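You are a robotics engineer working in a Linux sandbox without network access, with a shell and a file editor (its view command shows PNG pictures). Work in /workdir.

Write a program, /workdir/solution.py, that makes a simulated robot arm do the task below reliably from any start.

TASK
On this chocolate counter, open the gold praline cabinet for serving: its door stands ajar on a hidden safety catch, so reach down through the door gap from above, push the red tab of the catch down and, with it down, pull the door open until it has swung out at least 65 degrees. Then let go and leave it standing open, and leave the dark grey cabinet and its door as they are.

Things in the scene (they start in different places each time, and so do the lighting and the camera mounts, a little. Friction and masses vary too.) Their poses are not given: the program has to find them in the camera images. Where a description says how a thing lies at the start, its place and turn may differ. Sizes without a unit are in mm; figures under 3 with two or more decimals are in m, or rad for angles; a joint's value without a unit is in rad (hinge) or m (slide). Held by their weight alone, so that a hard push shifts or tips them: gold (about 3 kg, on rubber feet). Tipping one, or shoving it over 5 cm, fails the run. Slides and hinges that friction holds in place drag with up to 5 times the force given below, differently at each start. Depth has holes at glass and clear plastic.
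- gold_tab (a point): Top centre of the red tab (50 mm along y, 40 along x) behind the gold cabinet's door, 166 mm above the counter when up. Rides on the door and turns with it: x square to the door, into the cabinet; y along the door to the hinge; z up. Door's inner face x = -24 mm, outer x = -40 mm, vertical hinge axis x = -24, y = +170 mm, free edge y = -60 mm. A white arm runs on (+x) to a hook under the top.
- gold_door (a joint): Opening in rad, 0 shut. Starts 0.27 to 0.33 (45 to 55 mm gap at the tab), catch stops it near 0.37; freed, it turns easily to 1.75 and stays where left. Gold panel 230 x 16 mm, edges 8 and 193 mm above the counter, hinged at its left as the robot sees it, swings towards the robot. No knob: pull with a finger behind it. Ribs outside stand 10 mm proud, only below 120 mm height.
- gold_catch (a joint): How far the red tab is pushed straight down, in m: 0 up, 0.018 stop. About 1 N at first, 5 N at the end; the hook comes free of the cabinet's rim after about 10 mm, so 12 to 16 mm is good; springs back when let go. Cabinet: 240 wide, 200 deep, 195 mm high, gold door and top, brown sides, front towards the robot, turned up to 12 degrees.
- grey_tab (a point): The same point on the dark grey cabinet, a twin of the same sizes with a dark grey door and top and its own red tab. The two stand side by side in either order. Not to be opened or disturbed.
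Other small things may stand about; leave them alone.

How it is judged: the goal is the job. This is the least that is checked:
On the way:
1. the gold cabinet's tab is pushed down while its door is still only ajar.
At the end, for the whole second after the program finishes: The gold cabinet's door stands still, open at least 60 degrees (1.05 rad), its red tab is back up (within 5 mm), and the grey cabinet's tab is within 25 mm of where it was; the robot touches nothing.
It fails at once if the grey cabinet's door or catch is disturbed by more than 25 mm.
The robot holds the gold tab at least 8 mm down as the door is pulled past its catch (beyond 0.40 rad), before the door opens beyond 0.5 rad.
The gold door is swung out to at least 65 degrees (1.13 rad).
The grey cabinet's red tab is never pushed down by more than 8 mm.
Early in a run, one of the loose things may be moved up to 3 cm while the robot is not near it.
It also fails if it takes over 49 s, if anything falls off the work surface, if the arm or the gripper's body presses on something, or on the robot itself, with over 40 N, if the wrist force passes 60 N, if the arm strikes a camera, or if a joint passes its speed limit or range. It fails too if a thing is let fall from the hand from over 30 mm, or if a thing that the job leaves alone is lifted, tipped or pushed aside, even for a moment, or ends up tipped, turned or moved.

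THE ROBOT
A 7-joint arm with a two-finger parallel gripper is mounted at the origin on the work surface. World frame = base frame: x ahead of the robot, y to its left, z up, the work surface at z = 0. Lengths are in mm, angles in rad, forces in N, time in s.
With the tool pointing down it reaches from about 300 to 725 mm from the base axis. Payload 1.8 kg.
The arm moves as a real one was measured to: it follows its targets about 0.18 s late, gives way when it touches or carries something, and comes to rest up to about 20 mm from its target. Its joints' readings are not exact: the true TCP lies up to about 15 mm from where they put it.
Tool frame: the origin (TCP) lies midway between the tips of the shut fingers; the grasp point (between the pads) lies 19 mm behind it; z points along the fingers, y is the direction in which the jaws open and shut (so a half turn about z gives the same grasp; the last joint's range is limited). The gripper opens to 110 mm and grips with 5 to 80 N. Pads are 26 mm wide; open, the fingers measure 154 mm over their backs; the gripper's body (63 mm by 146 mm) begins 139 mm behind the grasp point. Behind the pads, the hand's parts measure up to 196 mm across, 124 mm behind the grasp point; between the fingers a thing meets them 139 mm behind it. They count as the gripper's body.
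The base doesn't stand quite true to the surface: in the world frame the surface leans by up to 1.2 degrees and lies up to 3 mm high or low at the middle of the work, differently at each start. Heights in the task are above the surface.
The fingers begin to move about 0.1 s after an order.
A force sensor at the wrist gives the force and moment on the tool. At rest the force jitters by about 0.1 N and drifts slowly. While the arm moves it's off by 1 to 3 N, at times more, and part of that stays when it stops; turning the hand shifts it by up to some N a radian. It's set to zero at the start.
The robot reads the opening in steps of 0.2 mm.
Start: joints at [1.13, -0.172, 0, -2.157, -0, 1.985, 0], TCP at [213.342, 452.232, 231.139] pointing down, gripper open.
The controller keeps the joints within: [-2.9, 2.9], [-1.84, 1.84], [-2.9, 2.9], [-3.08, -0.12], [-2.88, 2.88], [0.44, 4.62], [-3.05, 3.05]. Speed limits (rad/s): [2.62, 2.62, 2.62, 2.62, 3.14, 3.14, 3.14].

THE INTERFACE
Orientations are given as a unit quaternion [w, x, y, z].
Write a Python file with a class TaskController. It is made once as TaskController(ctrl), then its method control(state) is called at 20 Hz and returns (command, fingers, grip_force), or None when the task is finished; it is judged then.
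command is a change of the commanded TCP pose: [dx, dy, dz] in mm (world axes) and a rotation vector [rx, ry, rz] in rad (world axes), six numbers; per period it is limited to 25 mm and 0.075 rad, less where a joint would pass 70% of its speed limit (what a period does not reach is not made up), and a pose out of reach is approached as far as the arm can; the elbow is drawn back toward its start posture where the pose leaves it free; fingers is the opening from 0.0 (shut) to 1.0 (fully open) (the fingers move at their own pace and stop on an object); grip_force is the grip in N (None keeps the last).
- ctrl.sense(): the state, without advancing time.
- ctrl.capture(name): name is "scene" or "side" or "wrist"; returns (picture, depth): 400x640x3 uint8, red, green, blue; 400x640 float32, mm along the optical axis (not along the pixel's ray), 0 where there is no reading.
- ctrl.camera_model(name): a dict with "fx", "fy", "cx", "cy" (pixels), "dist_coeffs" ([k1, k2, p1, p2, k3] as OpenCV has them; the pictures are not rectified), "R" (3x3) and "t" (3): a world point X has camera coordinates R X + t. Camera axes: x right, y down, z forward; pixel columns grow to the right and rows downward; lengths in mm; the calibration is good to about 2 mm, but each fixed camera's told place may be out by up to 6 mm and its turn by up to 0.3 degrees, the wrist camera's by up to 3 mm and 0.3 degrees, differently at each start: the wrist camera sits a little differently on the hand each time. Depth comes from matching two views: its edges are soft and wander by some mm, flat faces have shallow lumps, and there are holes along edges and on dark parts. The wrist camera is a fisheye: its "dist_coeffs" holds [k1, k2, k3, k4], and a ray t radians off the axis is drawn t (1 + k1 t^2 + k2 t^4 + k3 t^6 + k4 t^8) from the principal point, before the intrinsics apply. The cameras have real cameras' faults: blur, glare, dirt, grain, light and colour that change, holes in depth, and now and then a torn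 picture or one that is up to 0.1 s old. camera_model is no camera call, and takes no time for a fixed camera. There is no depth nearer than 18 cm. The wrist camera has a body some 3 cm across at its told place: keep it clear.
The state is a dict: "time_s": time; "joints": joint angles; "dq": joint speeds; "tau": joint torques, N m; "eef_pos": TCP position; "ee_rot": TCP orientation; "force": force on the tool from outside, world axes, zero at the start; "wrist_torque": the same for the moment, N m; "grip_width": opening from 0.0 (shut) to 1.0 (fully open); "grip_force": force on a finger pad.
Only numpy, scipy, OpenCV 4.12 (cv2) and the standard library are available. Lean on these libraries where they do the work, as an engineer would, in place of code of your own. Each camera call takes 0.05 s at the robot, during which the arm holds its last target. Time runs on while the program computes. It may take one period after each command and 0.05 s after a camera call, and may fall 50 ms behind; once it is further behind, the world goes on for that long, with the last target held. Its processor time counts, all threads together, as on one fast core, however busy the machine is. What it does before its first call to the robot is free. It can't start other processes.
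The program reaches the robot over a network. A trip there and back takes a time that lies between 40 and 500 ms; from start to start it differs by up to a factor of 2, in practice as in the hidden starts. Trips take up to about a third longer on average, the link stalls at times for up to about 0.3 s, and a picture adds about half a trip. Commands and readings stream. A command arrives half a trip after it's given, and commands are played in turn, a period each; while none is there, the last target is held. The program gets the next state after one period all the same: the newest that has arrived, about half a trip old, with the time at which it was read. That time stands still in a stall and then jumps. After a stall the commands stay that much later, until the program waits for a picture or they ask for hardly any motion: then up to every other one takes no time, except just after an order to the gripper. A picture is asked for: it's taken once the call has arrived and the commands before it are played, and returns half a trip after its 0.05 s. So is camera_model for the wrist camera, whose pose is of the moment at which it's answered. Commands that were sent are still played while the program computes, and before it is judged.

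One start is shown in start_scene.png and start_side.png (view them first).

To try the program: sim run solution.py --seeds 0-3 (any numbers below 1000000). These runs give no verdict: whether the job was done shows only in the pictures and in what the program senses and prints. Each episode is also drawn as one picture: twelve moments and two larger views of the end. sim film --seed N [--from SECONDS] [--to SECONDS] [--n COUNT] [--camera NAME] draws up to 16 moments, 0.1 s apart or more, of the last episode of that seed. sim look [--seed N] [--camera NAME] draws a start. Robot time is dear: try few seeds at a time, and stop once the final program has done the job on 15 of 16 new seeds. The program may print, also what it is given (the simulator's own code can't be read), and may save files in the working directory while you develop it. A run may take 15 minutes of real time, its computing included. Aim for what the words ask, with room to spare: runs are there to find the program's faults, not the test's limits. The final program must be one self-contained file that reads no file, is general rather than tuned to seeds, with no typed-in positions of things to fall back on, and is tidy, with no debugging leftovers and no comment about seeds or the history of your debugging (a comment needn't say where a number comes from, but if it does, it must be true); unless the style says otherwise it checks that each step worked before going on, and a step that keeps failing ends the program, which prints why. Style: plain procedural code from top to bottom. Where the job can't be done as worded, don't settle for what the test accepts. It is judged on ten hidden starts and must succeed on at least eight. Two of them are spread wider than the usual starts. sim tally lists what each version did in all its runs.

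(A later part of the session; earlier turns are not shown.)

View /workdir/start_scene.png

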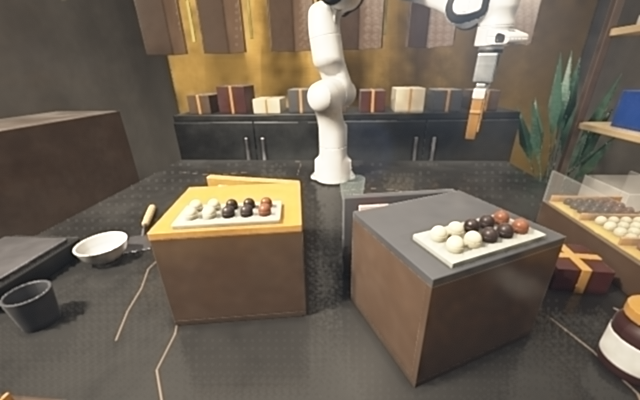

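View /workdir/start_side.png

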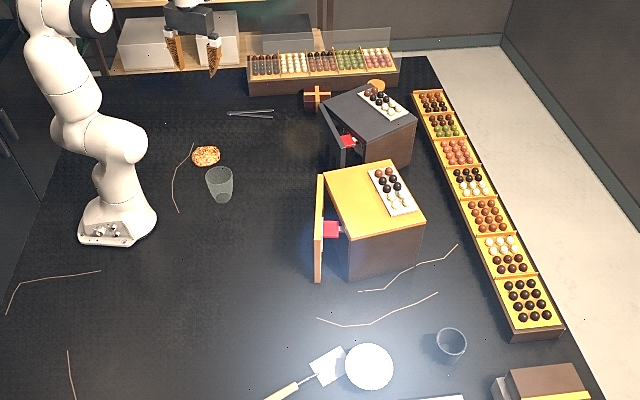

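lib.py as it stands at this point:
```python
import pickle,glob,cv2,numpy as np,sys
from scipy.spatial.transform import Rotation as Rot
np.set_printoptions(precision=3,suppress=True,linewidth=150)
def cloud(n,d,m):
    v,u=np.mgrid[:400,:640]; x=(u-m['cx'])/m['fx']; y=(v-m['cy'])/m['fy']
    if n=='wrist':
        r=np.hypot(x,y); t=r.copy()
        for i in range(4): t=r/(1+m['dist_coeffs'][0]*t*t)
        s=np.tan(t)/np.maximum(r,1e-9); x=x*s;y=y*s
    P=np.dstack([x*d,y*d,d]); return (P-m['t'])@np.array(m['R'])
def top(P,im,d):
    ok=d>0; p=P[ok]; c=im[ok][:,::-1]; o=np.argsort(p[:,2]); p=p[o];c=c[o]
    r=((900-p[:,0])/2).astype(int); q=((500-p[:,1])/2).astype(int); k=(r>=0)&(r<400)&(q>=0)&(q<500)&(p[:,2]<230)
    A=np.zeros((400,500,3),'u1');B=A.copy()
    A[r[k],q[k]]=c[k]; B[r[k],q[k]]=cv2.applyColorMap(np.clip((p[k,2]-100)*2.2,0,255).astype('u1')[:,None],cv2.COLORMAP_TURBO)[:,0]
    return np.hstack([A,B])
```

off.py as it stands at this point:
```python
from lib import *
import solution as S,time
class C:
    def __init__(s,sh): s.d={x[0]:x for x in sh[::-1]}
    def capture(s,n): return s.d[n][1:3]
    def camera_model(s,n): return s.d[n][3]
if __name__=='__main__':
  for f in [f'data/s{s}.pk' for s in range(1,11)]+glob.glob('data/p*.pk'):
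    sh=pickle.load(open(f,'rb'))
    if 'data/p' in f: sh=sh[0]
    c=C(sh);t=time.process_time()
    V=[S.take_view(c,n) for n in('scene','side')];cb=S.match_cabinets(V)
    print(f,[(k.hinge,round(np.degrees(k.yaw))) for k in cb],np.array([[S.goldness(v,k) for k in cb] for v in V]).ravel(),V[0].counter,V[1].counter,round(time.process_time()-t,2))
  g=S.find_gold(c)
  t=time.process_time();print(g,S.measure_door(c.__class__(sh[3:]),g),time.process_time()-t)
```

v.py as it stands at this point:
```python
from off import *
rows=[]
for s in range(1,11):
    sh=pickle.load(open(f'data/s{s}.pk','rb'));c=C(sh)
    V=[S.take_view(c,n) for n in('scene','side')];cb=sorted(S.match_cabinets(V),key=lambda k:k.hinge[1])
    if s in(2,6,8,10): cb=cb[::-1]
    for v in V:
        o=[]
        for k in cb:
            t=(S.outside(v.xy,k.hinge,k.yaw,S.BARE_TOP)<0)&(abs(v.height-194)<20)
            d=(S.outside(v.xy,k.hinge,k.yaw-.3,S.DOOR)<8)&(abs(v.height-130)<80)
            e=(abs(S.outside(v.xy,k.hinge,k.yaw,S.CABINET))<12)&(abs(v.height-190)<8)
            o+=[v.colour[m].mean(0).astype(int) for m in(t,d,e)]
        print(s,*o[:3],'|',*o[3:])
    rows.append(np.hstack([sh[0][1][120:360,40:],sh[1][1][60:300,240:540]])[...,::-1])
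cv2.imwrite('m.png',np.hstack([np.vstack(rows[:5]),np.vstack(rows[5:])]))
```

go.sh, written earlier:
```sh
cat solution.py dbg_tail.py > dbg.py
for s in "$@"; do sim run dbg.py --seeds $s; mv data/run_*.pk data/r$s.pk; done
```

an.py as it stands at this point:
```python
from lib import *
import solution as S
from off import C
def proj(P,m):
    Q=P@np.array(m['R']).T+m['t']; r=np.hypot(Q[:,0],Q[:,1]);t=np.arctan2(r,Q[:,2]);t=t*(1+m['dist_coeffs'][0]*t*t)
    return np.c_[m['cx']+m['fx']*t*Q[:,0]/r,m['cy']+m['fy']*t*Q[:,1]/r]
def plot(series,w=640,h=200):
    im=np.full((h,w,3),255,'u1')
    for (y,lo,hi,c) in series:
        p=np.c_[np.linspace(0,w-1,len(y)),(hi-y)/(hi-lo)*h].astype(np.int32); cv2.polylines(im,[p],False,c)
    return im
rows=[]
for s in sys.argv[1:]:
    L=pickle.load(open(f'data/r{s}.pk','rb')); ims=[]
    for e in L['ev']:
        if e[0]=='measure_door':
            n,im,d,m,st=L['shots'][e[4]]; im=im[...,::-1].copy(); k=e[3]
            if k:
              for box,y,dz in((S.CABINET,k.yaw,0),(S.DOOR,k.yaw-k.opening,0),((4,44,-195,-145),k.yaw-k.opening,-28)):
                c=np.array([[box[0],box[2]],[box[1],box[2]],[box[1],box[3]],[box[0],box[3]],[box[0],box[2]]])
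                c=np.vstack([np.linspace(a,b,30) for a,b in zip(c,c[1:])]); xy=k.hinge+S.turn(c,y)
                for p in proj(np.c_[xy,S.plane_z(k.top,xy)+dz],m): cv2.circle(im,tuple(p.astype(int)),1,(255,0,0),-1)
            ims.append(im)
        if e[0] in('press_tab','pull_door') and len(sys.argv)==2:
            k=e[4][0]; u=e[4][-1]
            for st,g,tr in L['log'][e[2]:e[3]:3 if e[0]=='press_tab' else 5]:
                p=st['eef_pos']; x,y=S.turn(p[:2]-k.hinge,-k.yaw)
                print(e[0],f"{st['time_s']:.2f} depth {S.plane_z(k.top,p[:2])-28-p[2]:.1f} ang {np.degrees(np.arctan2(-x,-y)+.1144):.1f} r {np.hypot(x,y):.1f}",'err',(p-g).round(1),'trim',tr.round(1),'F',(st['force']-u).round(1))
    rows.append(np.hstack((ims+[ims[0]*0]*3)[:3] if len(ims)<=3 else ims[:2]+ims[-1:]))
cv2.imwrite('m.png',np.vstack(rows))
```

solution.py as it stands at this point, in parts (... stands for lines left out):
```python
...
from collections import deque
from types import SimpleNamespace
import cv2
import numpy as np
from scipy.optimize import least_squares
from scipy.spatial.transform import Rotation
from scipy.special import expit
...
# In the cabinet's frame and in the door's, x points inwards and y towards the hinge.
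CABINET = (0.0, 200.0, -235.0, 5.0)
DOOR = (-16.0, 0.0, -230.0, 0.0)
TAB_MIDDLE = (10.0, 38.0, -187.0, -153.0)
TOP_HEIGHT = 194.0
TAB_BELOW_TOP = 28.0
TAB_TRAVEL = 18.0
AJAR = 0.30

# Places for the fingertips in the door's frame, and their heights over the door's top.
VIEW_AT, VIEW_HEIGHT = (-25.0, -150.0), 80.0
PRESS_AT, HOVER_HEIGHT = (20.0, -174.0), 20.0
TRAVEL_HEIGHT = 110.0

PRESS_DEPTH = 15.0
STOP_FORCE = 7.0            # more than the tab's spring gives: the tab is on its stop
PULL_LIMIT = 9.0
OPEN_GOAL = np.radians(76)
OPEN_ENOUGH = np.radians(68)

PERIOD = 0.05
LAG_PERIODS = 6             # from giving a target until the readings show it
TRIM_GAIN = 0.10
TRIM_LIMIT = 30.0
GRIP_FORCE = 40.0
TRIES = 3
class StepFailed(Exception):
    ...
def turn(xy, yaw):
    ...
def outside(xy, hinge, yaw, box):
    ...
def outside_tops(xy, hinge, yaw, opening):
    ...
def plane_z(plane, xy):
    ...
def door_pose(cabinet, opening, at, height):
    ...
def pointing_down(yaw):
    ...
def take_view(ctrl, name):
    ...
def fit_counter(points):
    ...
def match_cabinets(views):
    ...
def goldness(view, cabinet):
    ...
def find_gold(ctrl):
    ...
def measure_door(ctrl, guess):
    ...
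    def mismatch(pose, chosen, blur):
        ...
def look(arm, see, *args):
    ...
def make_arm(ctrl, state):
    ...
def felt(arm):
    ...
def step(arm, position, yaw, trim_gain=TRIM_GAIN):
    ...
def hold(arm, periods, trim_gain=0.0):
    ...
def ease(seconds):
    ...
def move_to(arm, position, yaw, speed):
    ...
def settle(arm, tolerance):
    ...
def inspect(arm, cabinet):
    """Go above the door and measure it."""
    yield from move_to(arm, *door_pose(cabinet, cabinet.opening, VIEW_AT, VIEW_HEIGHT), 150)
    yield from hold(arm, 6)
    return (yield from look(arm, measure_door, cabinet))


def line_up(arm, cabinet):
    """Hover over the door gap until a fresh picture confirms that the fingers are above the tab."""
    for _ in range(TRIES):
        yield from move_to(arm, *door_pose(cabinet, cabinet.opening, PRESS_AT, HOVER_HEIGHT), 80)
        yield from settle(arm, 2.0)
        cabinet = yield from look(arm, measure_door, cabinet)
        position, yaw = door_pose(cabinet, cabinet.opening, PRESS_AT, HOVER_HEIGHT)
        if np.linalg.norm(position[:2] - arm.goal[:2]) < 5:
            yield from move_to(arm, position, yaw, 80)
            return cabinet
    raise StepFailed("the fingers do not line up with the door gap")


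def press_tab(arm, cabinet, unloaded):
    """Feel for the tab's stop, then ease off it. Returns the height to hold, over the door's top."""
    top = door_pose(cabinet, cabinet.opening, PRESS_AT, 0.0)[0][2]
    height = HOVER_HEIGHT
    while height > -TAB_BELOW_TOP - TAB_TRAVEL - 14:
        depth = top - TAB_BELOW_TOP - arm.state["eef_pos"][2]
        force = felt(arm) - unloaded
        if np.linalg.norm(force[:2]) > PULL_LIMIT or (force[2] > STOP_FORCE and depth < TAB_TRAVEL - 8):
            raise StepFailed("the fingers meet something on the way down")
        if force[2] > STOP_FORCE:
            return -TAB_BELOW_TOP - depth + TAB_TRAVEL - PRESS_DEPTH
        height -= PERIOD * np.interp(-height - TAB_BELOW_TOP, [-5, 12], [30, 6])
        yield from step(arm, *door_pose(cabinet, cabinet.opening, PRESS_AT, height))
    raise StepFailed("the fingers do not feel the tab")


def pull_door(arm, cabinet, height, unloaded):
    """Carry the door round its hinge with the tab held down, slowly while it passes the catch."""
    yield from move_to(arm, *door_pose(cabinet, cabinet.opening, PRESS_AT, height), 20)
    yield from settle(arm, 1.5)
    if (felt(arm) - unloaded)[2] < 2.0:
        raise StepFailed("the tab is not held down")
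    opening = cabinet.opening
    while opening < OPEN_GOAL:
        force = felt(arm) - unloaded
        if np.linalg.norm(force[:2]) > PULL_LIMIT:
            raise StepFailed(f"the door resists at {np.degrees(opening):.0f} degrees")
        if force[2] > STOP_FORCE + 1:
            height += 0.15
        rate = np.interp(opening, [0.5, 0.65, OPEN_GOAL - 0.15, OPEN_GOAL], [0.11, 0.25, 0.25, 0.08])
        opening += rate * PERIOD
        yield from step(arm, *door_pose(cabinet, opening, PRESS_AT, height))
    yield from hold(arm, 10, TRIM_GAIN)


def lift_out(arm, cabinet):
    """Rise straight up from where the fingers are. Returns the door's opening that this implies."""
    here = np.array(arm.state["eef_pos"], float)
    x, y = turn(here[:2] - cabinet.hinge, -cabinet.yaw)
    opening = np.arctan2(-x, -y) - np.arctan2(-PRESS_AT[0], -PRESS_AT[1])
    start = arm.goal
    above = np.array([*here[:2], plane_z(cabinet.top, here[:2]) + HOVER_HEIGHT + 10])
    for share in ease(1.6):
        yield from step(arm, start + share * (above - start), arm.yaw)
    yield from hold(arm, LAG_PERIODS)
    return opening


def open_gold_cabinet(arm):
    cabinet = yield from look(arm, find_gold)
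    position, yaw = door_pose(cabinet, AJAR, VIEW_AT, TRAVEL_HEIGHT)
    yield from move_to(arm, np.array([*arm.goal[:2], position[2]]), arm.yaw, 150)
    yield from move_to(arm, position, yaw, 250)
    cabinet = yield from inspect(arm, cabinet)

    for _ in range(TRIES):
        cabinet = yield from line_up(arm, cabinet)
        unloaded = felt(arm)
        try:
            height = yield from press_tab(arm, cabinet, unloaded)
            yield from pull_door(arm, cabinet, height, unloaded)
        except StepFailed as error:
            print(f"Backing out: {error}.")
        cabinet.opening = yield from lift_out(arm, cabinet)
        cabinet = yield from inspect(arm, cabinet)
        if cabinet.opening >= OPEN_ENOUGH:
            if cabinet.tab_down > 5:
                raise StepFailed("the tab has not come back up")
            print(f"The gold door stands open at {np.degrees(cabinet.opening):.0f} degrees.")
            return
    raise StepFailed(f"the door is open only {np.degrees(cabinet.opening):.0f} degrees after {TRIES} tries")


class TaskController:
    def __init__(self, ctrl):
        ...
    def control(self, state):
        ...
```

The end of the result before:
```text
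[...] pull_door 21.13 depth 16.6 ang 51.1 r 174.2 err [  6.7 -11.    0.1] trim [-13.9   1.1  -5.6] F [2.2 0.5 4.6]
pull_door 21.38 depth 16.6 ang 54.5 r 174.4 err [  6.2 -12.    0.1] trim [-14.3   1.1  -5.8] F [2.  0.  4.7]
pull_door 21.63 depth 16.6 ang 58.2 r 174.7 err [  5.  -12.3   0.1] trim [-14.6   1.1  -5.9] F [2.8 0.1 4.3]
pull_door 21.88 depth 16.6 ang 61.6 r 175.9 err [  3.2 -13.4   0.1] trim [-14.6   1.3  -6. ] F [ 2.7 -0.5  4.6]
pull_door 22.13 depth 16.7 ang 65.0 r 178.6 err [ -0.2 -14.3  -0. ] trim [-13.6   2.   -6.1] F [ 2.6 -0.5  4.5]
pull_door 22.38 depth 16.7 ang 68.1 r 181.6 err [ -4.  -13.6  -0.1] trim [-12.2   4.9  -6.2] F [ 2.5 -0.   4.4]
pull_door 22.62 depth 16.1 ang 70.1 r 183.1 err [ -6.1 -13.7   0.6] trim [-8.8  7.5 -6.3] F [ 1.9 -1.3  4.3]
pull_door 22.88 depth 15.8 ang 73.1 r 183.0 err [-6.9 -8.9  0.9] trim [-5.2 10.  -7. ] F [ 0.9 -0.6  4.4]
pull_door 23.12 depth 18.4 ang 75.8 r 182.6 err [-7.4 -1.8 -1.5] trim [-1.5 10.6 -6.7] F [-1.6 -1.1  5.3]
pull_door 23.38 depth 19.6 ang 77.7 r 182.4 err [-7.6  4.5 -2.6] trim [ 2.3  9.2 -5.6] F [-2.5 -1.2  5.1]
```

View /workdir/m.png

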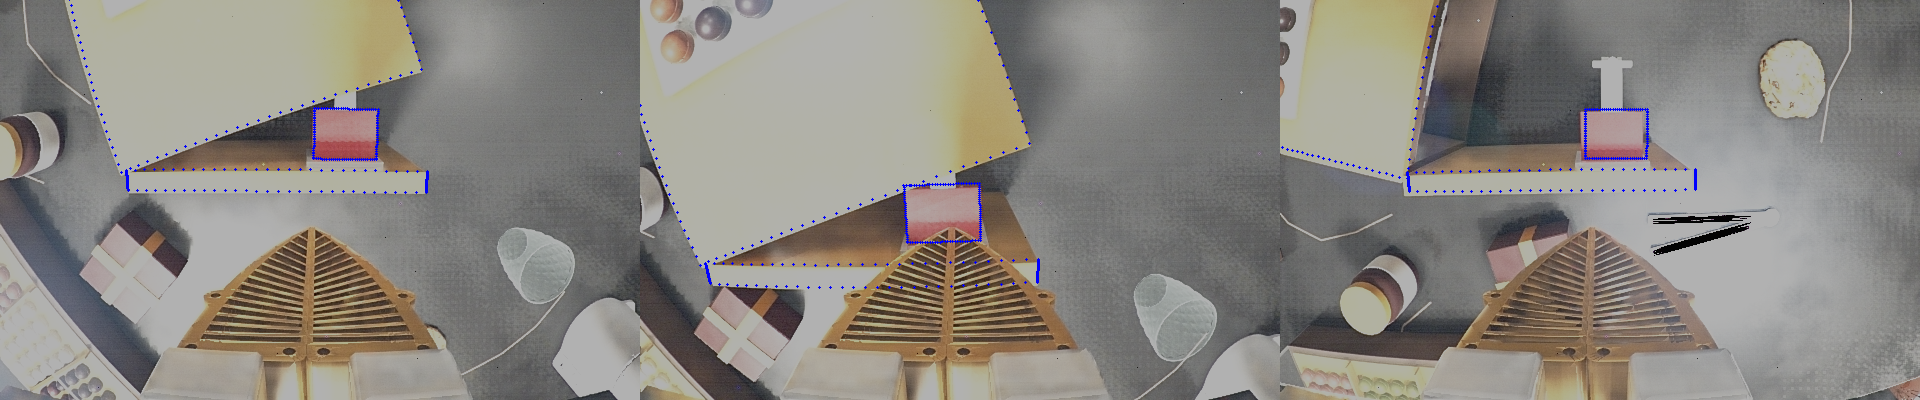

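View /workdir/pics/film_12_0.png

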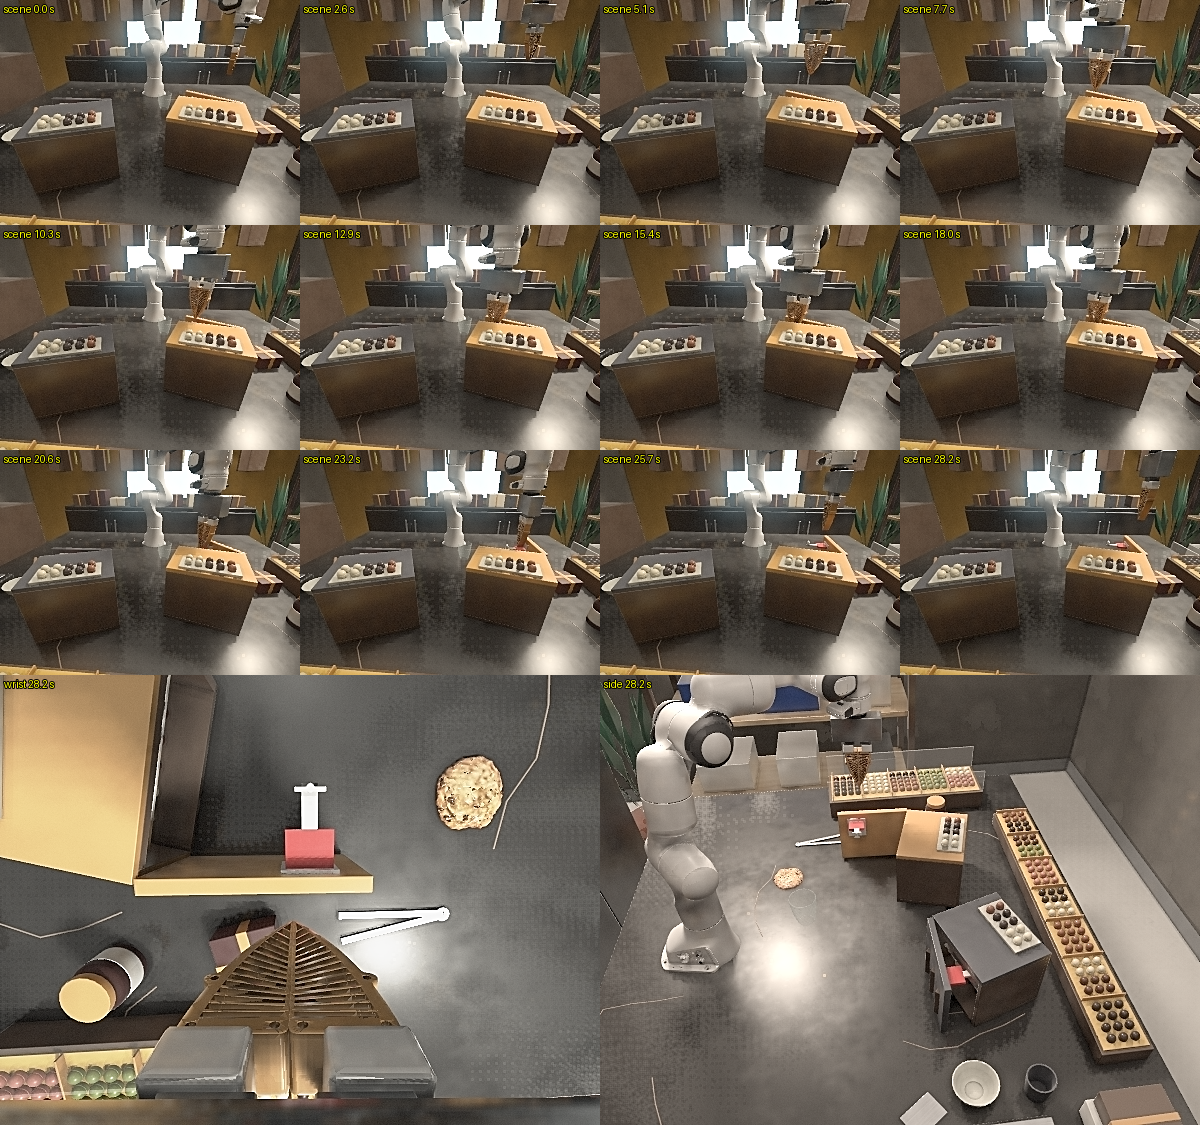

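```bash
cd /workdir; python3 - <<'E'
s=open('solution.py').read()
s=s.replace("[-5, 12], [30, 6])","[0, 14], [20, 6])")
s=s.replace('''    opening = cabinet.opening
    while''','''    opening, relief = cabinet.opening, 0.0
    while''').replace('''        if force[2] > STOP_FORCE + 1:
            height += 0.15
''','''        if opening > PAST_CATCH and force[2] > STOP_FORCE + 1:
            relief = min(relief + 0.15, 3.0)
''').replace("door_pose(cabinet, opening, PRESS_AT, height))","door_pose(cabinet, opening, PRESS_AT, height + relief))").replace("[0.5, 0.65, OPEN","[PAST_CATCH, PAST_CATCH + 0.15, OPEN").replace("AJAR = 0.30\n","AJAR = 0.30\nPAST_CATCH = 0.55\n")
s=s.replace("np.radians(76)","np.radians(74)")
open('solution.py','w').write(s)
E
bash go.sh 2 4 5 8; python3 an.py 2 4 5 8
```

View /workdir/m.png

```text
seed 2: ran (29.12 s, 1.01 s of it while the program computed)
  peaks (forces smoothed over 0.04 s; joint_speed as a share of its limit): {'wrist_N': 8.87, 'joint_speed': 0.31}
  printed:
    0.0 find_gold hinge [630. 240.] yaw -39.0 open 17.2 top 198.7 tab 0.0
    6.0 measure_door hinge [625.86 219.62] yaw -37.6 open 18.1 top 203.0 tab 0.5
    8.9 measure_door hinge [624.71 221.75] yaw -37.9 open 17.0 top 201.7 tab 0.8
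    9.9 press_tab -> -43.743448228726805 Fxy max 1.6 Fz -0.3..7.0 q7 1.20
    15.0 pull_door -> None Fxy max 3.8 Fz 3.7..8.9 q7 2.48
    24.4 lift_out -> 1.331821401600792 Fxy max 3.5 Fz -0.3..4.8 q7 2.48
    27.4 measure_door hinge [626.05 223.83] yaw -38.1 open 73.4 top 201.7 tab 0.8
    The gold door stands open at 73 degrees.
seed 2 drawn, picture: /workdir/pics/film_13_2.png
1 run
seed 4: ran (29.15 s, 1.13 s of it while the program computed)
  peaks (forces smoothed over 0.04 s; joint_speed as a share of its limit): {'wrist_N': 8.75, 'joint_speed': 0.23}
  printed:
    0.0 find_gold hinge [ 550. -115.] yaw 0.0 open 17.2 top 201.2 tab 0.0
    6.2 measure_door hinge [ 550.05 -128.27] yaw -1.8 open 16.2 top 200.8 tab 0.5
    8.8 measure_door hinge [ 549.92 -124.93] yaw -1.9 open 15.0 top 199.8 tab 0.7
    9.8 press_tab -> -40.750684343075335 Fxy max 1.6 Fz -0.5..7.1 q7 -0.21
    14.5 pull_door -> None Fxy max 3.8 Fz 3.3..8.7 q7 0.84
    24.5 lift_out -> 1.3039335024888856 Fxy max 2.0 Fz -0.9..4.5 q7 0.85
    27.4 measure_door hinge [ 547.9  -128.92] yaw -2.1 open 75.5 top 199.4 tab 0.8
    The gold door stands open at 75 degrees.
seed 4 drawn, picture: /workdir/pics/film_14_4.png
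1 run
seed 5: ran (30.41 s, 0.9 s of it while the program computed)
  peaks (forces smoothed over 0.04 s; joint_speed as a share of its limit): {'wrist_N': 8.62, 'joint_speed': 0.28}
  printed:
    0.0 find_gold hinge [ 705. -175.] yaw -18.0 open 17.2 top 195.5 tab 0.0
    6.2 measure_door hinge [ 692.11 -202.76] yaw -16.3 open 19.0 top 196.2 tab 0.6
    10.5 measure_door hinge [ 691.17 -198.89] yaw -16.1 open 17.9 top 195.1 tab 0.9
    11.7 press_tab -> -43.213960326630996 Fxy max 0.9 Fz -0.7..7.0 q7 0.06
    16.7 pull_door -> None Fxy max 3.0 Fz 3.4..8.6 q7 1.15
    25.8 lift_out -> 1.3023265551570324 Fxy max 1.8 Fz -0.7..4.6 q7 1.15
    28.8 measure_door hinge [ 687.58 -202.69] yaw -16.3 open 75.1 top 194.8 tab 0.6
    The gold door stands open at 75 degrees.
seed 5 drawn, picture: /workdir/pics/film_15_5.png
1 run
seed 8: ran (26.82 s, 0.84 s of it while the program computed)
  peaks (forces smoothed over 0.04 s; joint_speed as a share of its limit): {'wrist_N': 9.86, 'joint_speed': 0.2}
  printed:
    0.0 find_gold hinge [555. 350.] yaw 18.0 open 17.2 top 185.9 tab 0.0
    4.3 measure_door hinge [557.21 333.2 ] yaw 18.1 open 16.8 top 200.1 tab 0.8
    6.8 measure_door hinge [555.85 335.  ] yaw 18.2 open 16.2 top 198.6 tab 0.8
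    7.8 press_tab -> -44.41192651542087 Fxy max 0.8 Fz -0.5..7.1 q7 0.26
    13.1 pull_door -> None Fxy max 3.4 Fz 3.7..9.9 q7 1.45
    22.1 lift_out -> 1.322929177964755 Fxy max 3.9 Fz -0.6..4.7 q7 1.45
    25.0 measure_door hinge [556.72 332.4 ] yaw 18.1 open 75.2 top 199.2 tab 0.8
    The gold door stands open at 75 degrees.
seed 8 drawn, picture: /workdir/pics/film_16_8.png
1 run
```

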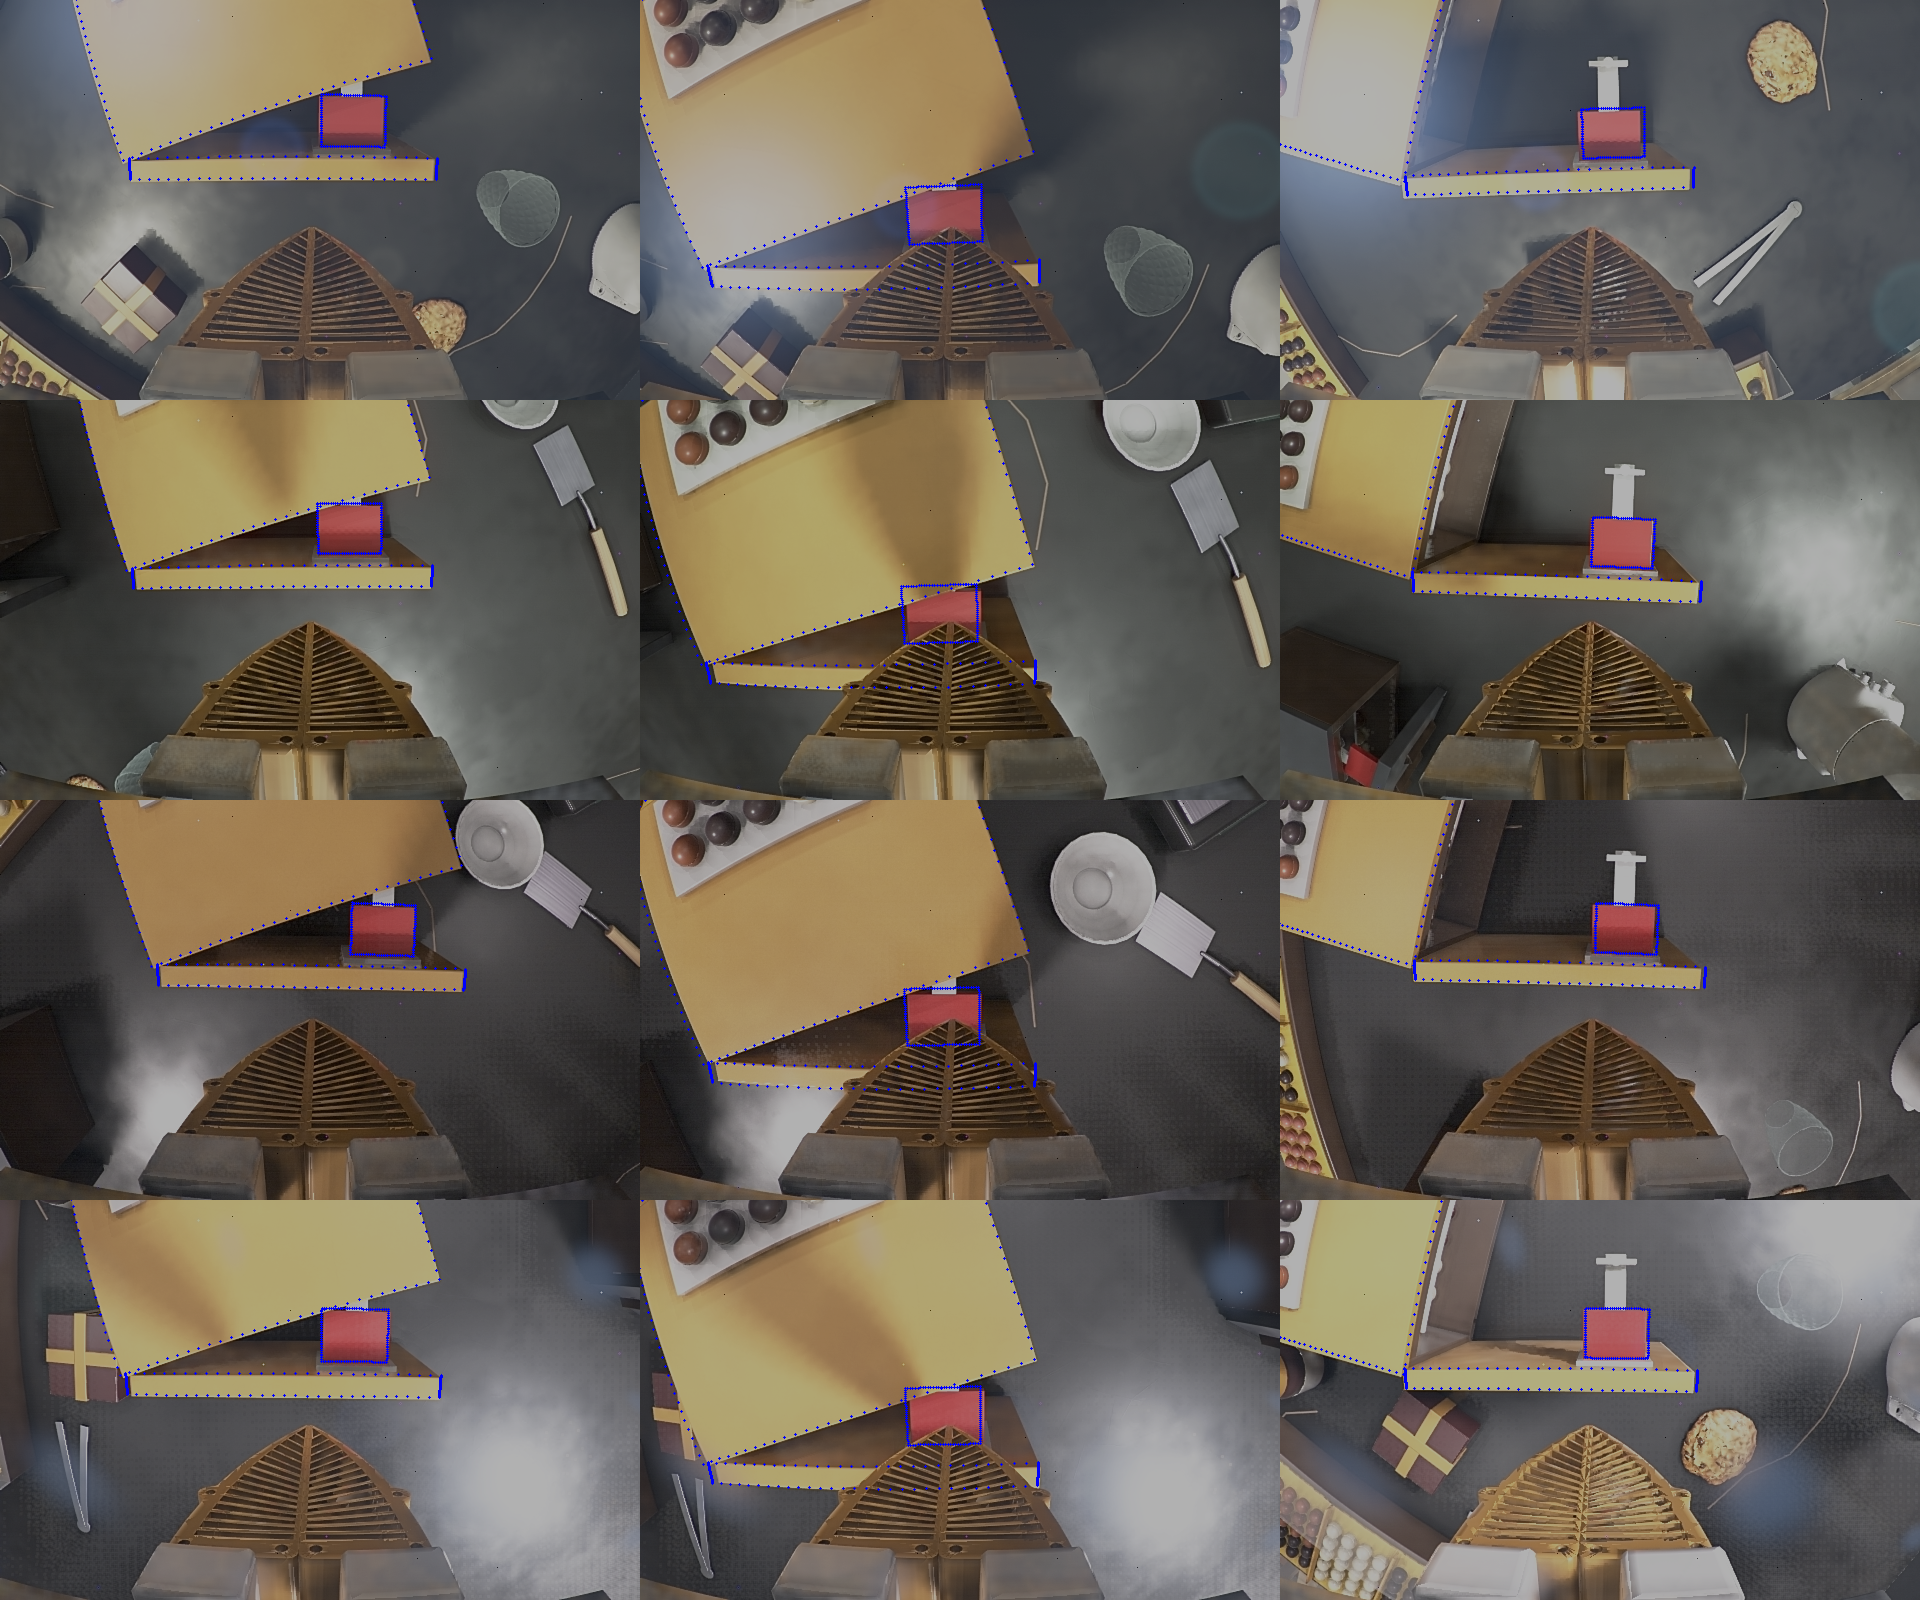

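```bash
cd /workdir; cat > st.py <<'E'
from lib import *
import solution as S
from off import C
for s in sys.argv[1:]:
    L=pickle.load(open(f'data/r{s}.pk','rb'))
    pe=[e for e in L['ev'] if e[0]=='press_tab'][-1]; pl=[e for e in L['ev'] if e[0]=='pull_door'][-1]; k=pl[4][0]
    def tr(e):
        P=np.array([l[0]['eef_pos'] for l in L['log'][e[2]:e[3]]]); return P,S.plane_z(k.top,P[:,:2])-28-P[:,2]
    P,d=tr(pe); stop=d[-1]; D=S.turn(P[:,:2]-k.hinge,-(k.yaw-k.opening))[d>-28]
    P,d=tr(pl); d=d-stop+18; x,y=S.turn(P[:,:2]-k.hinge,-k.yaw).T; a=np.arctan2(-x,-y)+.1144; r=np.hypot(x,y)
    c=(a>.35)&(a<.55); w=a>=.55
    ms=[e for e in L['ev'] if e[0]=='measure_door' and e[3]]; clear=[]
    for e in ms:
        v=S.take_view(C([L['shots'][e[4]]]),'wrist'); q=e[3]; x,y=S.turn(v.xy-q.hinge,-q.yaw).T; rr=np.hypot(x,y); an=np.arctan2(-x,-y)
        m=(rr>60)&(rr<232)&(v.height>14)&(v.height<100)&(an>1.1)&(S.outside(v.xy,q.hinge,q.yaw-q.opening,S.DOOR)>18)&(an>q.opening)
        if m.sum()>60: clear.append(np.degrees(np.percentile((an-np.arcsin(26/np.maximum(rr,60)))[m],5)).round())
    print(s,f'stop {stop:.1f} descent x {D[:,0].min():.0f}..{D[:,0].max():.0f} | depth at catch {d[c].min():.1f}..{d[c].max():.1f} later {d[w].min():.1f}..{d[w].max():.1f} r {r.min():.0f}..{r.max():.0f} | hinge moved {np.linalg.norm(ms[0][3].hinge-ms[-1][3].hinge):.0f} open {np.degrees(ms[-1][3].opening):.0f} obstacle at',[float(c) for c in clear])
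E
python3 st.py 0 2 4 5 8
python3 - <<'E'
s=open('solution.py').read()
s=s.replace("TRIES = 3\n","TRIES = 3\nLATEST_RETRY = 31.0         # s; a later try would not end in time\n")
s=s.replace('''            return
    raise StepFailed(f"the door is open only {np.degrees(cabinet.opening):.0f} degrees after {TRIES} tries")''','''            return
        if arm.state["time_s"] > LATEST_RETRY:
            break
    raise StepFailed(f"no tries are left and the door is open {np.degrees(cabinet.opening):.0f} degrees")''')
open('solution.py','w').write(s)
E
cat solution.py dbg_tail.py > fault.py; cat >> fault.py <<'E'
_p=press_tab; _k=[]
def press_tab(*a):
    h=yield from _p(*a); _k.append(1)
    return h+(8 if len(_k)==1 else 0)
E
sim run fault.py --seeds 7; mv data/run_*.pk data/r7.pk; python3 an.py 7 | grep pull | head -40
```

```text
0 stop 19.8 descent x 159..161 | depth at catch 13.2..14.9 later 13.5..17.8 r 174..183 | hinge moved 3 open 77 obstacle at [109.0, 107.0, 94.0]
2 stop 18.7 descent x 159..161 | depth at catch 13.4..14.4 later 13.0..17.8 r 174..183 | hinge moved 4 open 73 obstacle at [110.0, 110.0, 84.0]
4 stop 15.7 descent x 160..161 | depth at catch 14.7..15.0 later 14.6..15.5 r 175..178 | hinge moved 2 open 75 obstacle at [85.0]
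5 stop 18.2 descent x 155..157 | depth at catch 14.8..15.0 later 14.9..15.4 r 175..177 | hinge moved 5 open 75 obstacle at [83.0]
8 stop 19.4 descent x 160..161 | depth at catch 14.6..15.1 later 14.6..15.1 r 175..176 | hinge moved 1 open 75 obstacle at [98.0, 81.0, 92.0]
seed 7: ran (48.93 s, 1.26 s of it while the program computed)
  peaks (forces smoothed over 0.04 s; joint_speed as a share of its limit): {'wrist_N': 9.22, 'joint_speed': 0.21}
  printed:
    0.0 find_gold hinge [600.   0.] yaw 6.0 open 17.2 top 194.9 tab 0.0
    5.4 measure_door hinge [594.98 -23.63] yaw 6.6 open 16.8 top 204.3 tab 0.5
    7.9 measure_door hinge [595.26 -21.92] yaw 6.4 open 16.1 top 202.6 tab 0.7
    8.8 press_tab -> -45.73292045268266 Fxy max 1.7 Fz -0.3..7.1 q7 -0.15
    Backing out: the door resists at 31 degrees.
    20.2 lift_out -> 0.4323437548746253 Fxy max 9.4 Fz -4.0..1.1 q7 0.06
    23.2 measure_door hinge [585.08 -18.36] yaw 3.4 open 21.3 top 202.6 tab 0.7
    27.2 measure_door hinge [586.38 -13.97] yaw 3.1 open 20.2 top 202.5 tab 0.7
    28.4 measure_door hinge [586.73 -13.51] yaw 3.1 open 20.3 top 202.7 tab 0.6
    29.4 press_tab -> -46.03895638759454 Fxy max 1.8 Fz -0.4..7.1 q7 -0.02
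    35.0 pull_door -> None Fxy max 3.5 Fz 3.6..8.3 q7 1.01
    44.1 lift_out -> 1.2999699485541636 Fxy max 2.3 Fz -0.6..4.7 q7 1.02
    47.1 measure_door hinge [585.06 -17.96] yaw 3.2 open 75.4 top 202.8 tab 0.5
    The gold door stands open at 75 degrees.
seed 7 drawn, picture: /workdir/pics/film_17_7.png
1 run
pull_door 14.28 depth 20.8 ang 15.8 r 174.5 err [1.  0.6 4.3] trim [ -0.4  -8.2 -13.2] F [-1.   1.2  7.2]
pull_door 14.53 depth 20.9 ang 15.6 r 174.5 err [ 1.7  0.6 -1.1] trim [ -0.4  -8.2 -13.2] F [-1.1  1.7  8.1]
pull_door 14.78 depth 20.9 ang 15.4 r 174.5 err [ 2.3  0.5 -8.4] trim [ -0.4  -8.2 -13.2] F [-1.1  1.6  8.9]
pull_door 15.03 depth 20.9 ang 15.4 r 174.5 err [  2.3   0.6 -11.1] trim [ -0.4  -8.2 -13.2] F [-1.1  1.6  8.3]
pull_door 15.22 depth 20.6 ang 15.3 r 174.5 err [  2.4   0.5 -10.8] trim [ -0.4  -8.2 -13.2] F [-0.8  1.4  5.9]
pull_door 15.53 depth 20.5 ang 15.3 r 174.5 err [  2.4   0.5 -10.8] trim [-1.6 -8.4 -9.2] F [-1.   1.5  5.1]
pull_door 15.78 depth 19.0 ang 15.2 r 174.6 err [ 2.8  0.4 -9.3] trim [-2.8 -8.7 -5.2] F [-0.6  1.8  4.7]
pull_door 16.02 depth 16.0 ang 15.0 r 174.7 err [ 3.5  0.3 -6.2] trim [-4.5 -8.8 -1.6] F [-1.3  2.   4.4]
pull_door 16.27 depth 13.0 ang 15.0 r 174.8 err [ 3.3  0.2 -3.2] trim [-6.2 -9.   0.6] F [-0.   2.1  3.4]
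pull_door 16.52 depth 10.7 ang 15.1 r 175.0 err [ 3.2  0.  -0.9] trim [-7.8 -9.   1.5] F [0.2 1.9 3.3]
pull_door 16.77 depth 9.4 ang 15.1 r 175.6 err [ 3.  -0.6  0.3] trim [-9.4 -8.8  1.5] F [0.4 1.8 2.6]
pull_door 17.02 depth 8.9 ang 15.2 r 176.4 err [ 2.7 -1.4  0.9] trim [-10.8  -8.3   1.2] F [0.5 1.5 3. ]
pull_door 17.27 depth 8.6 ang 15.2 r 176.6 err [ 2.7 -1.6  1.1] trim [-12.1  -7.5   0.7] F [0.6 1.7 2.6]
pull_door 17.52 depth 8.5 ang 15.3 r 176.6 err [ 2.4 -1.5  1.2] trim [-13.4  -6.7   0.1] F [0.8 1.2 2.4]
pull_door 17.77 depth 8.8 ang 15.8 r 176.5 err [ 0.9 -1.4  0.9] trim [-14.2  -6.   -0.4] F [0.9 1.2 2.7]
pull_door 18.02 depth 9.0 ang 16.4 r 176.5 err [ 3.9 -1.6  0.7] trim [-14.1  -5.3  -0.8] F [0.9 0.7 3.1]
pull_door 18.27 depth 9.4 ang 17.5 r 176.6 err [ 5.3 -1.9  0.4] trim [-13.8  -4.7  -1.1] F [0.7 0.4 3. ]
pull_door 18.52 depth 9.3 ang 19.3 r 176.8 err [ 4.4 -2.2  0.4] trim [-13.3  -3.9  -1.2] F [1.1 0.6 3. ]
pull_door 18.77 depth 9.0 ang 21.1 r 176.8 err [ 3.7 -2.2  0.7] trim [-12.4  -3.2  -1.5] F [ 1.6 -0.2  2.2]
pull_door 19.02 depth 9.1 ang 22.2 r 176.6 err [ 5.1 -2.4  0.6] trim [-11.8  -2.5  -1.8] F [ 1.8 -0.3  2.1]
pull_door 19.27 depth 9.2 ang 23.4 r 176.0 err [ 6.3 -2.2  0.5] trim [-11.8  -2.   -2.1] F [ 1.5 -0.7  3. ]
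pull_door 19.52 depth 9.2 ang 24.0 r 175.8 err [ 9.1 -2.7  0.6] trim [-12.8  -1.5  -2.3] F [ 3.  -1.2  2. ]
pull_door 19.77 depth 9.1 ang 24.0 r 176.0 err [13.8 -4.2  0.7] trim [-15.9  -0.4  -2.7] F [ 5.1 -2.1  1.6]
pull_door 20.02 depth 8.9 ang 23.9 r 176.3 err [18.6 -5.9  0.9] trim [-19.9   1.4  -3. ] F [ 7.7 -3.   0.8]
pull_door 34.98 depth 21.1 ang 19.8 r 174.7 err [1.5 0.2 4.5] trim [  0.7  -4.6 -11.8] F [-0.7  1.5  7.5]
pull_door 35.23 depth 21.1 ang 19.5 r 174.7 err [ 2.3  0.1 -1.8] trim [  0.7  -4.6 -11.8] F [-0.8  1.3  7.9]
pull_door 35.48 depth 21.1 ang 19.5 r 174.7 err [ 2.3  0.1 -3. ] trim [  0.7  -4.6 -11.8] F [-0.7  1.4  8.1]
pull_door 35.73 depth 21.1 ang 19.5 r 174.7 err [ 2.3  0.1 -3.1] trim [  0.2  -4.6 -11.2] F [-0.8  1.4  8.1]
pull_door 35.98 depth 21.0 ang 19.5 r 174.7 err [ 2.3  0.1 -3. ] trim [-0.9 -4.6 -9.6] F [-0.8  1.4  7.4]
pull_door 36.22 depth 21.0 ang 19.5 r 174.7 err [ 2.3  0.1 -2.9] trim [-2.1 -4.6 -8.2] F [-0.8  1.6  6.7]
pull_door 36.48 depth 20.8 ang 19.5 r 174.7 err [ 2.4  0.  -2.8] trim [-3.3 -4.7 -6.8] F [-0.8  1.3  5.9]
pull_door 36.73 depth 20.7 ang 19.5 r 174.7 err [ 2.4  0.  -2.7] trim [-4.4 -4.7 -5.4] F [-0.7  1.6  5. ]
pull_door 36.98 depth 19.9 ang 19.4 r 174.7 err [ 2.6 -0.  -1.9] trim [-5.7 -4.7 -4.2] F [-0.5  1.9  5. ]
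pull_door 37.23 depth 18.7 ang 19.3 r 174.8 err [ 3.  -0.2 -0.6] trim [-7.1 -4.6 -3.7] F [-0.4  1.6  4.8]
pull_door 37.48 depth 18.0 ang 19.3 r 174.8 err [ 2.9 -0.1  0.1] trim [-8.6 -4.5 -3.6] F [0.3 1.5 4.2]
pull_door 37.73 depth 17.2 ang 19.4 r 174.7 err [ 2.7 -0.1  0.8] trim [-10.   -4.5  -3.9] F [1.1 1.1 4.2]
pull_door 37.98 depth 17.1 ang 19.6 r 174.6 err [2.  0.2 1. ] trim [-11.2  -4.5  -4.4] F [0.8 0.5 4.1]
pull_door 38.23 depth 17.4 ang 20.1 r 174.6 err [2.4 0.  0.7] trim [-11.7  -4.6  -4.8] F [0.9 0.9 4.3]
pull_door 38.47 depth 17.7 ang 20.7 r 174.7 err [ 5.3 -0.7  0.4] trim [-11.7  -4.9  -5. ] F [1.3 0.9 4.4]
pull_door 38.73 depth 17.8 ang 22.4 r 175.0 err [ 5.  -1.1  0.3] trim [-11.3  -5.1  -5.1] F [1.7 1.5 4.7]
```

```bash
cd /workdir; python3 - <<'E'
s=open('solution.py').read()
s=s.replace("PULL_LIMIT = 9.0","PULL_LIMIT = 7.0            # sideways force at which the door counts as stuck")
s=s.replace('''            raise StepFailed(f"the door resists at {np.degrees(opening):.0f} degrees")''','''            slack = max(opening - 0.17, cabinet.opening)
            yield from move_to(arm, *door_pose(cabinet, slack, PRESS_AT, height), 80)
            raise StepFailed("the door resists the pull")''')
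s=s.replace("LATEST_RETRY = 31.0         # s; a later try would not end in time","LATEST_RETRY = 31.0         # s; no new try is begun after this")
s=s.replace("arm.goal[:2]) < 5:","arm.goal[:2]) < 6:")
s=s.replace("[0.11, 0.25, 0.25, 0.08]","[0.12, 0.3, 0.3, 0.08]").replace("for share in ease(1.6)","for share in ease(1.4)")
s=s.replace("VIEW_HEIGHT), 150)\n    yield from hold(arm, 6)","VIEW_HEIGHT), 150)\n    yield from hold(arm, 4)")
open('solution.py','w').write(s)
s=open('st.py').read()
s=s.replace("-(k.yaw-k.opening))[d>-28]","-(k.yaw-[e for e in L['ev'] if e[0]=='measure_door' and e[3] and e[1]<pe[1]][-1][3].opening))[d>-28]")
open('st.py','w').write(s)
E
tail -5 fault.py | sed -n '2,$p' > ft.txt; cat solution.py dbg_tail.py ft.txt > fault.py
sim run fault.py --seeds 7; mv data/run_*.pk data/r7.pk; bash go.sh 6 10; python3 st.py 0 2 4 5 8 7 6 10
```

```text
seed 7: ran (45.34 s, 1.22 s of it while the program computed)
  peaks (forces smoothed over 0.04 s; joint_speed as a share of its limit): {'wrist_N': 9.29, 'joint_speed': 0.21}
  printed:
    0.0 find_gold hinge [600.   0.] yaw 6.0 open 17.2 top 194.9 tab 0.0
    5.3 measure_door hinge [594.83 -24.34] yaw 6.7 open 17.0 top 204.3 tab 0.5
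    7.8 measure_door hinge [594.38 -22.32] yaw 6.6 open 16.1 top 202.8 tab 0.6
    8.8 press_tab -> -45.922585759796874 Fxy max 1.7 Fz -0.4..7.1 q7 -0.16
    Backing out: the door resists the pull.
    20.6 lift_out -> 0.43952588009561055 Fxy max 1.5 Fz -1.3..2.8 q7 -0.09
    23.2 measure_door hinge [590.89 -23.62] yaw 6.0 open 21.4 top 202.0 tab 0.6
    25.9 measure_door hinge [592.73 -19.7 ] yaw 5.7 open 20.2 top 202.7 tab 0.7
    26.9 press_tab -> -45.965379945381045 Fxy max 1.8 Fz -0.5..7.1 q7 -0.07
    32.4 pull_door -> None Fxy max 3.3 Fz 3.7..8.7 q7 0.94
    40.9 lift_out -> 1.302604533977656 Fxy max 2.7 Fz -0.9..4.6 q7 0.94
    43.4 measure_door hinge [590.76 -23.75] yaw 6.1 open 75.3 top 202.8 tab 0.5
    The gold door stands open at 75 degrees.
seed 7 drawn, picture: /workdir/pics/film_18_7.png
1 run
seed 6: ran (28.63 s, 1.1 s of it while the program computed)
  peaks (forces smoothed over 0.04 s; joint_speed as a share of its limit): {'wrist_N': 9.22, 'joint_speed': 0.27}
  printed:
    0.0 find_gold hinge [570. 390.] yaw 0.0 open 17.2 top 198.1 tab 0.0
    4.9 measure_door hinge [574.09 370.71] yaw 0.7 open 16.0 top 207.8 tab 0.7
    8.4 measure_door hinge [572.6  373.07] yaw 0.6 open 15.1 top 206.7 tab 0.5
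    9.4 press_tab -> -47.62528480567863 Fxy max 1.4 Fz -0.3..7.3 q7 0.63
    15.2 pull_door -> None Fxy max 3.1 Fz 3.9..9.3 q7 1.92
    24.3 lift_out -> 1.3178945774436173 Fxy max 2.8 Fz -0.4..4.6 q7 1.92
    26.9 measure_door hinge [570.33 372.26] yaw 1.0 open 75.4 top 206.1 tab 0.6
    The gold door stands open at 75 degrees.
seed 6 drawn, picture: /workdir/pics/film_19_6.png
1 run
seed 10: ran (28.18 s, 0.72 s of it while the program computed)
  peaks (forces smoothed over 0.04 s; joint_speed as a share of its limit): {'wrist_N': 10.56, 'joint_speed': 0.29}
  printed:
    0.0 find_gold hinge [670. 245.] yaw -18.0 open 17.2 top 197.6 tab 0.0
    4.8 measure_door hinge [665.71 224.35] yaw -16.2 open 18.9 top 201.6 tab 0.6
    8.8 measure_door hinge [665.41 226.66] yaw -16.4 open 18.0 top 200.5 tab 0.8
    10.0 press_tab -> -42.854947187962466 Fxy max 2.7 Fz -0.6..7.4 q7 0.75
    14.9 pull_door -> None Fxy max 4.0 Fz 3.3..9.7 q7 1.97
    23.7 lift_out -> 1.2937000954884574 Fxy max 2.7 Fz -0.7..4.3 q7 1.97
    26.3 measure_door hinge [666.17 224.93] yaw -16.1 open 73.7 top 200.2 tab 0.4
    The gold door stands open at 74 degrees.
seed 10 drawn, picture: /workdir/pics/film_20_10.png
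1 run
0 stop 19.8 descent x 19..23 | depth at catch 13.2..14.9 later 13.5..17.8 r 174..183 | hinge moved 3 open 77 obstacle at [109.0, 107.0, 94.0]
2 stop 18.7 descent x 19..21 | depth at catch 13.4..14.4 later 13.0..17.8 r 174..183 | hinge moved 4 open 73 obstacle at [110.0, 110.0, 84.0]
4 stop 15.7 descent x 20..22 | depth at catch 14.7..15.0 later 14.6..15.5 r 175..178 | hinge moved 2 open 75 obstacle at [85.0]
5 stop 18.2 descent x 17..21 | depth at catch 14.8..15.0 later 14.9..15.4 r 175..177 | hinge moved 5 open 75 obstacle at [83.0]
8 stop 19.4 descent x 19..22 | depth at catch 14.6..15.1 later 14.6..15.1 r 175..176 | hinge moved 1 open 75 obstacle at [98.0, 81.0, 92.0]
7 stop 20.9 descent x 19..22 | depth at catch 14.4..15.0 later 14.5..15.6 r 175..178 | hinge moved 4 open 75 obstacle at [54.0, 51.0, 75.0, 84.0]
6 stop 22.6 descent x 19..23 | depth at catch 14.2..15.2 later 14.3..15.2 r 175..177 | hinge moved 4 open 75 obstacle at [73.0, 87.0]
10 stop 17.8 descent x 18..22 | depth at catch 13.9..14.8 later 14.7..15.5 r 173..181 | hinge moved 1 open 74 obstacle at [125.0, 124.0, 81.0]
```

```bash
cd /workdir; cat > v.py <<'E'
from off import *
rows=[]
for s in (6,7):
    L=pickle.load(open(f'data/r{s}.pk','rb')); ms=[e for e in L['ev'] if e[0]=='measure_door' and e[3]]; o=[]
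    for e in ms[:2]+ms[-1:]:
        n,im,d,m,st=L['shots'][e[4]]; q=e[3]; P=cloud(n,d,m); h=P[...,2]-S.plane_z(S.fit_counter(P[d>0]),P[...,:2])
        x,y=np.moveaxis(S.turn(P[...,:2]-q.hinge,-q.yaw),-1,0); rr=np.hypot(x,y); an=np.arctan2(-x,-y)
        k=(d>0)&(rr>60)&(rr<232)&(h>14)&(h<100)&(an>1.1)&(an<1.9)
        im=im[...,::-1].copy(); im[k]=(255,0,255); o.append(im)
    rows.append(np.hstack(o))
cv2.imwrite('m.png',np.vstack(rows))
E
python3 v.py
```

View /workdir/m.png

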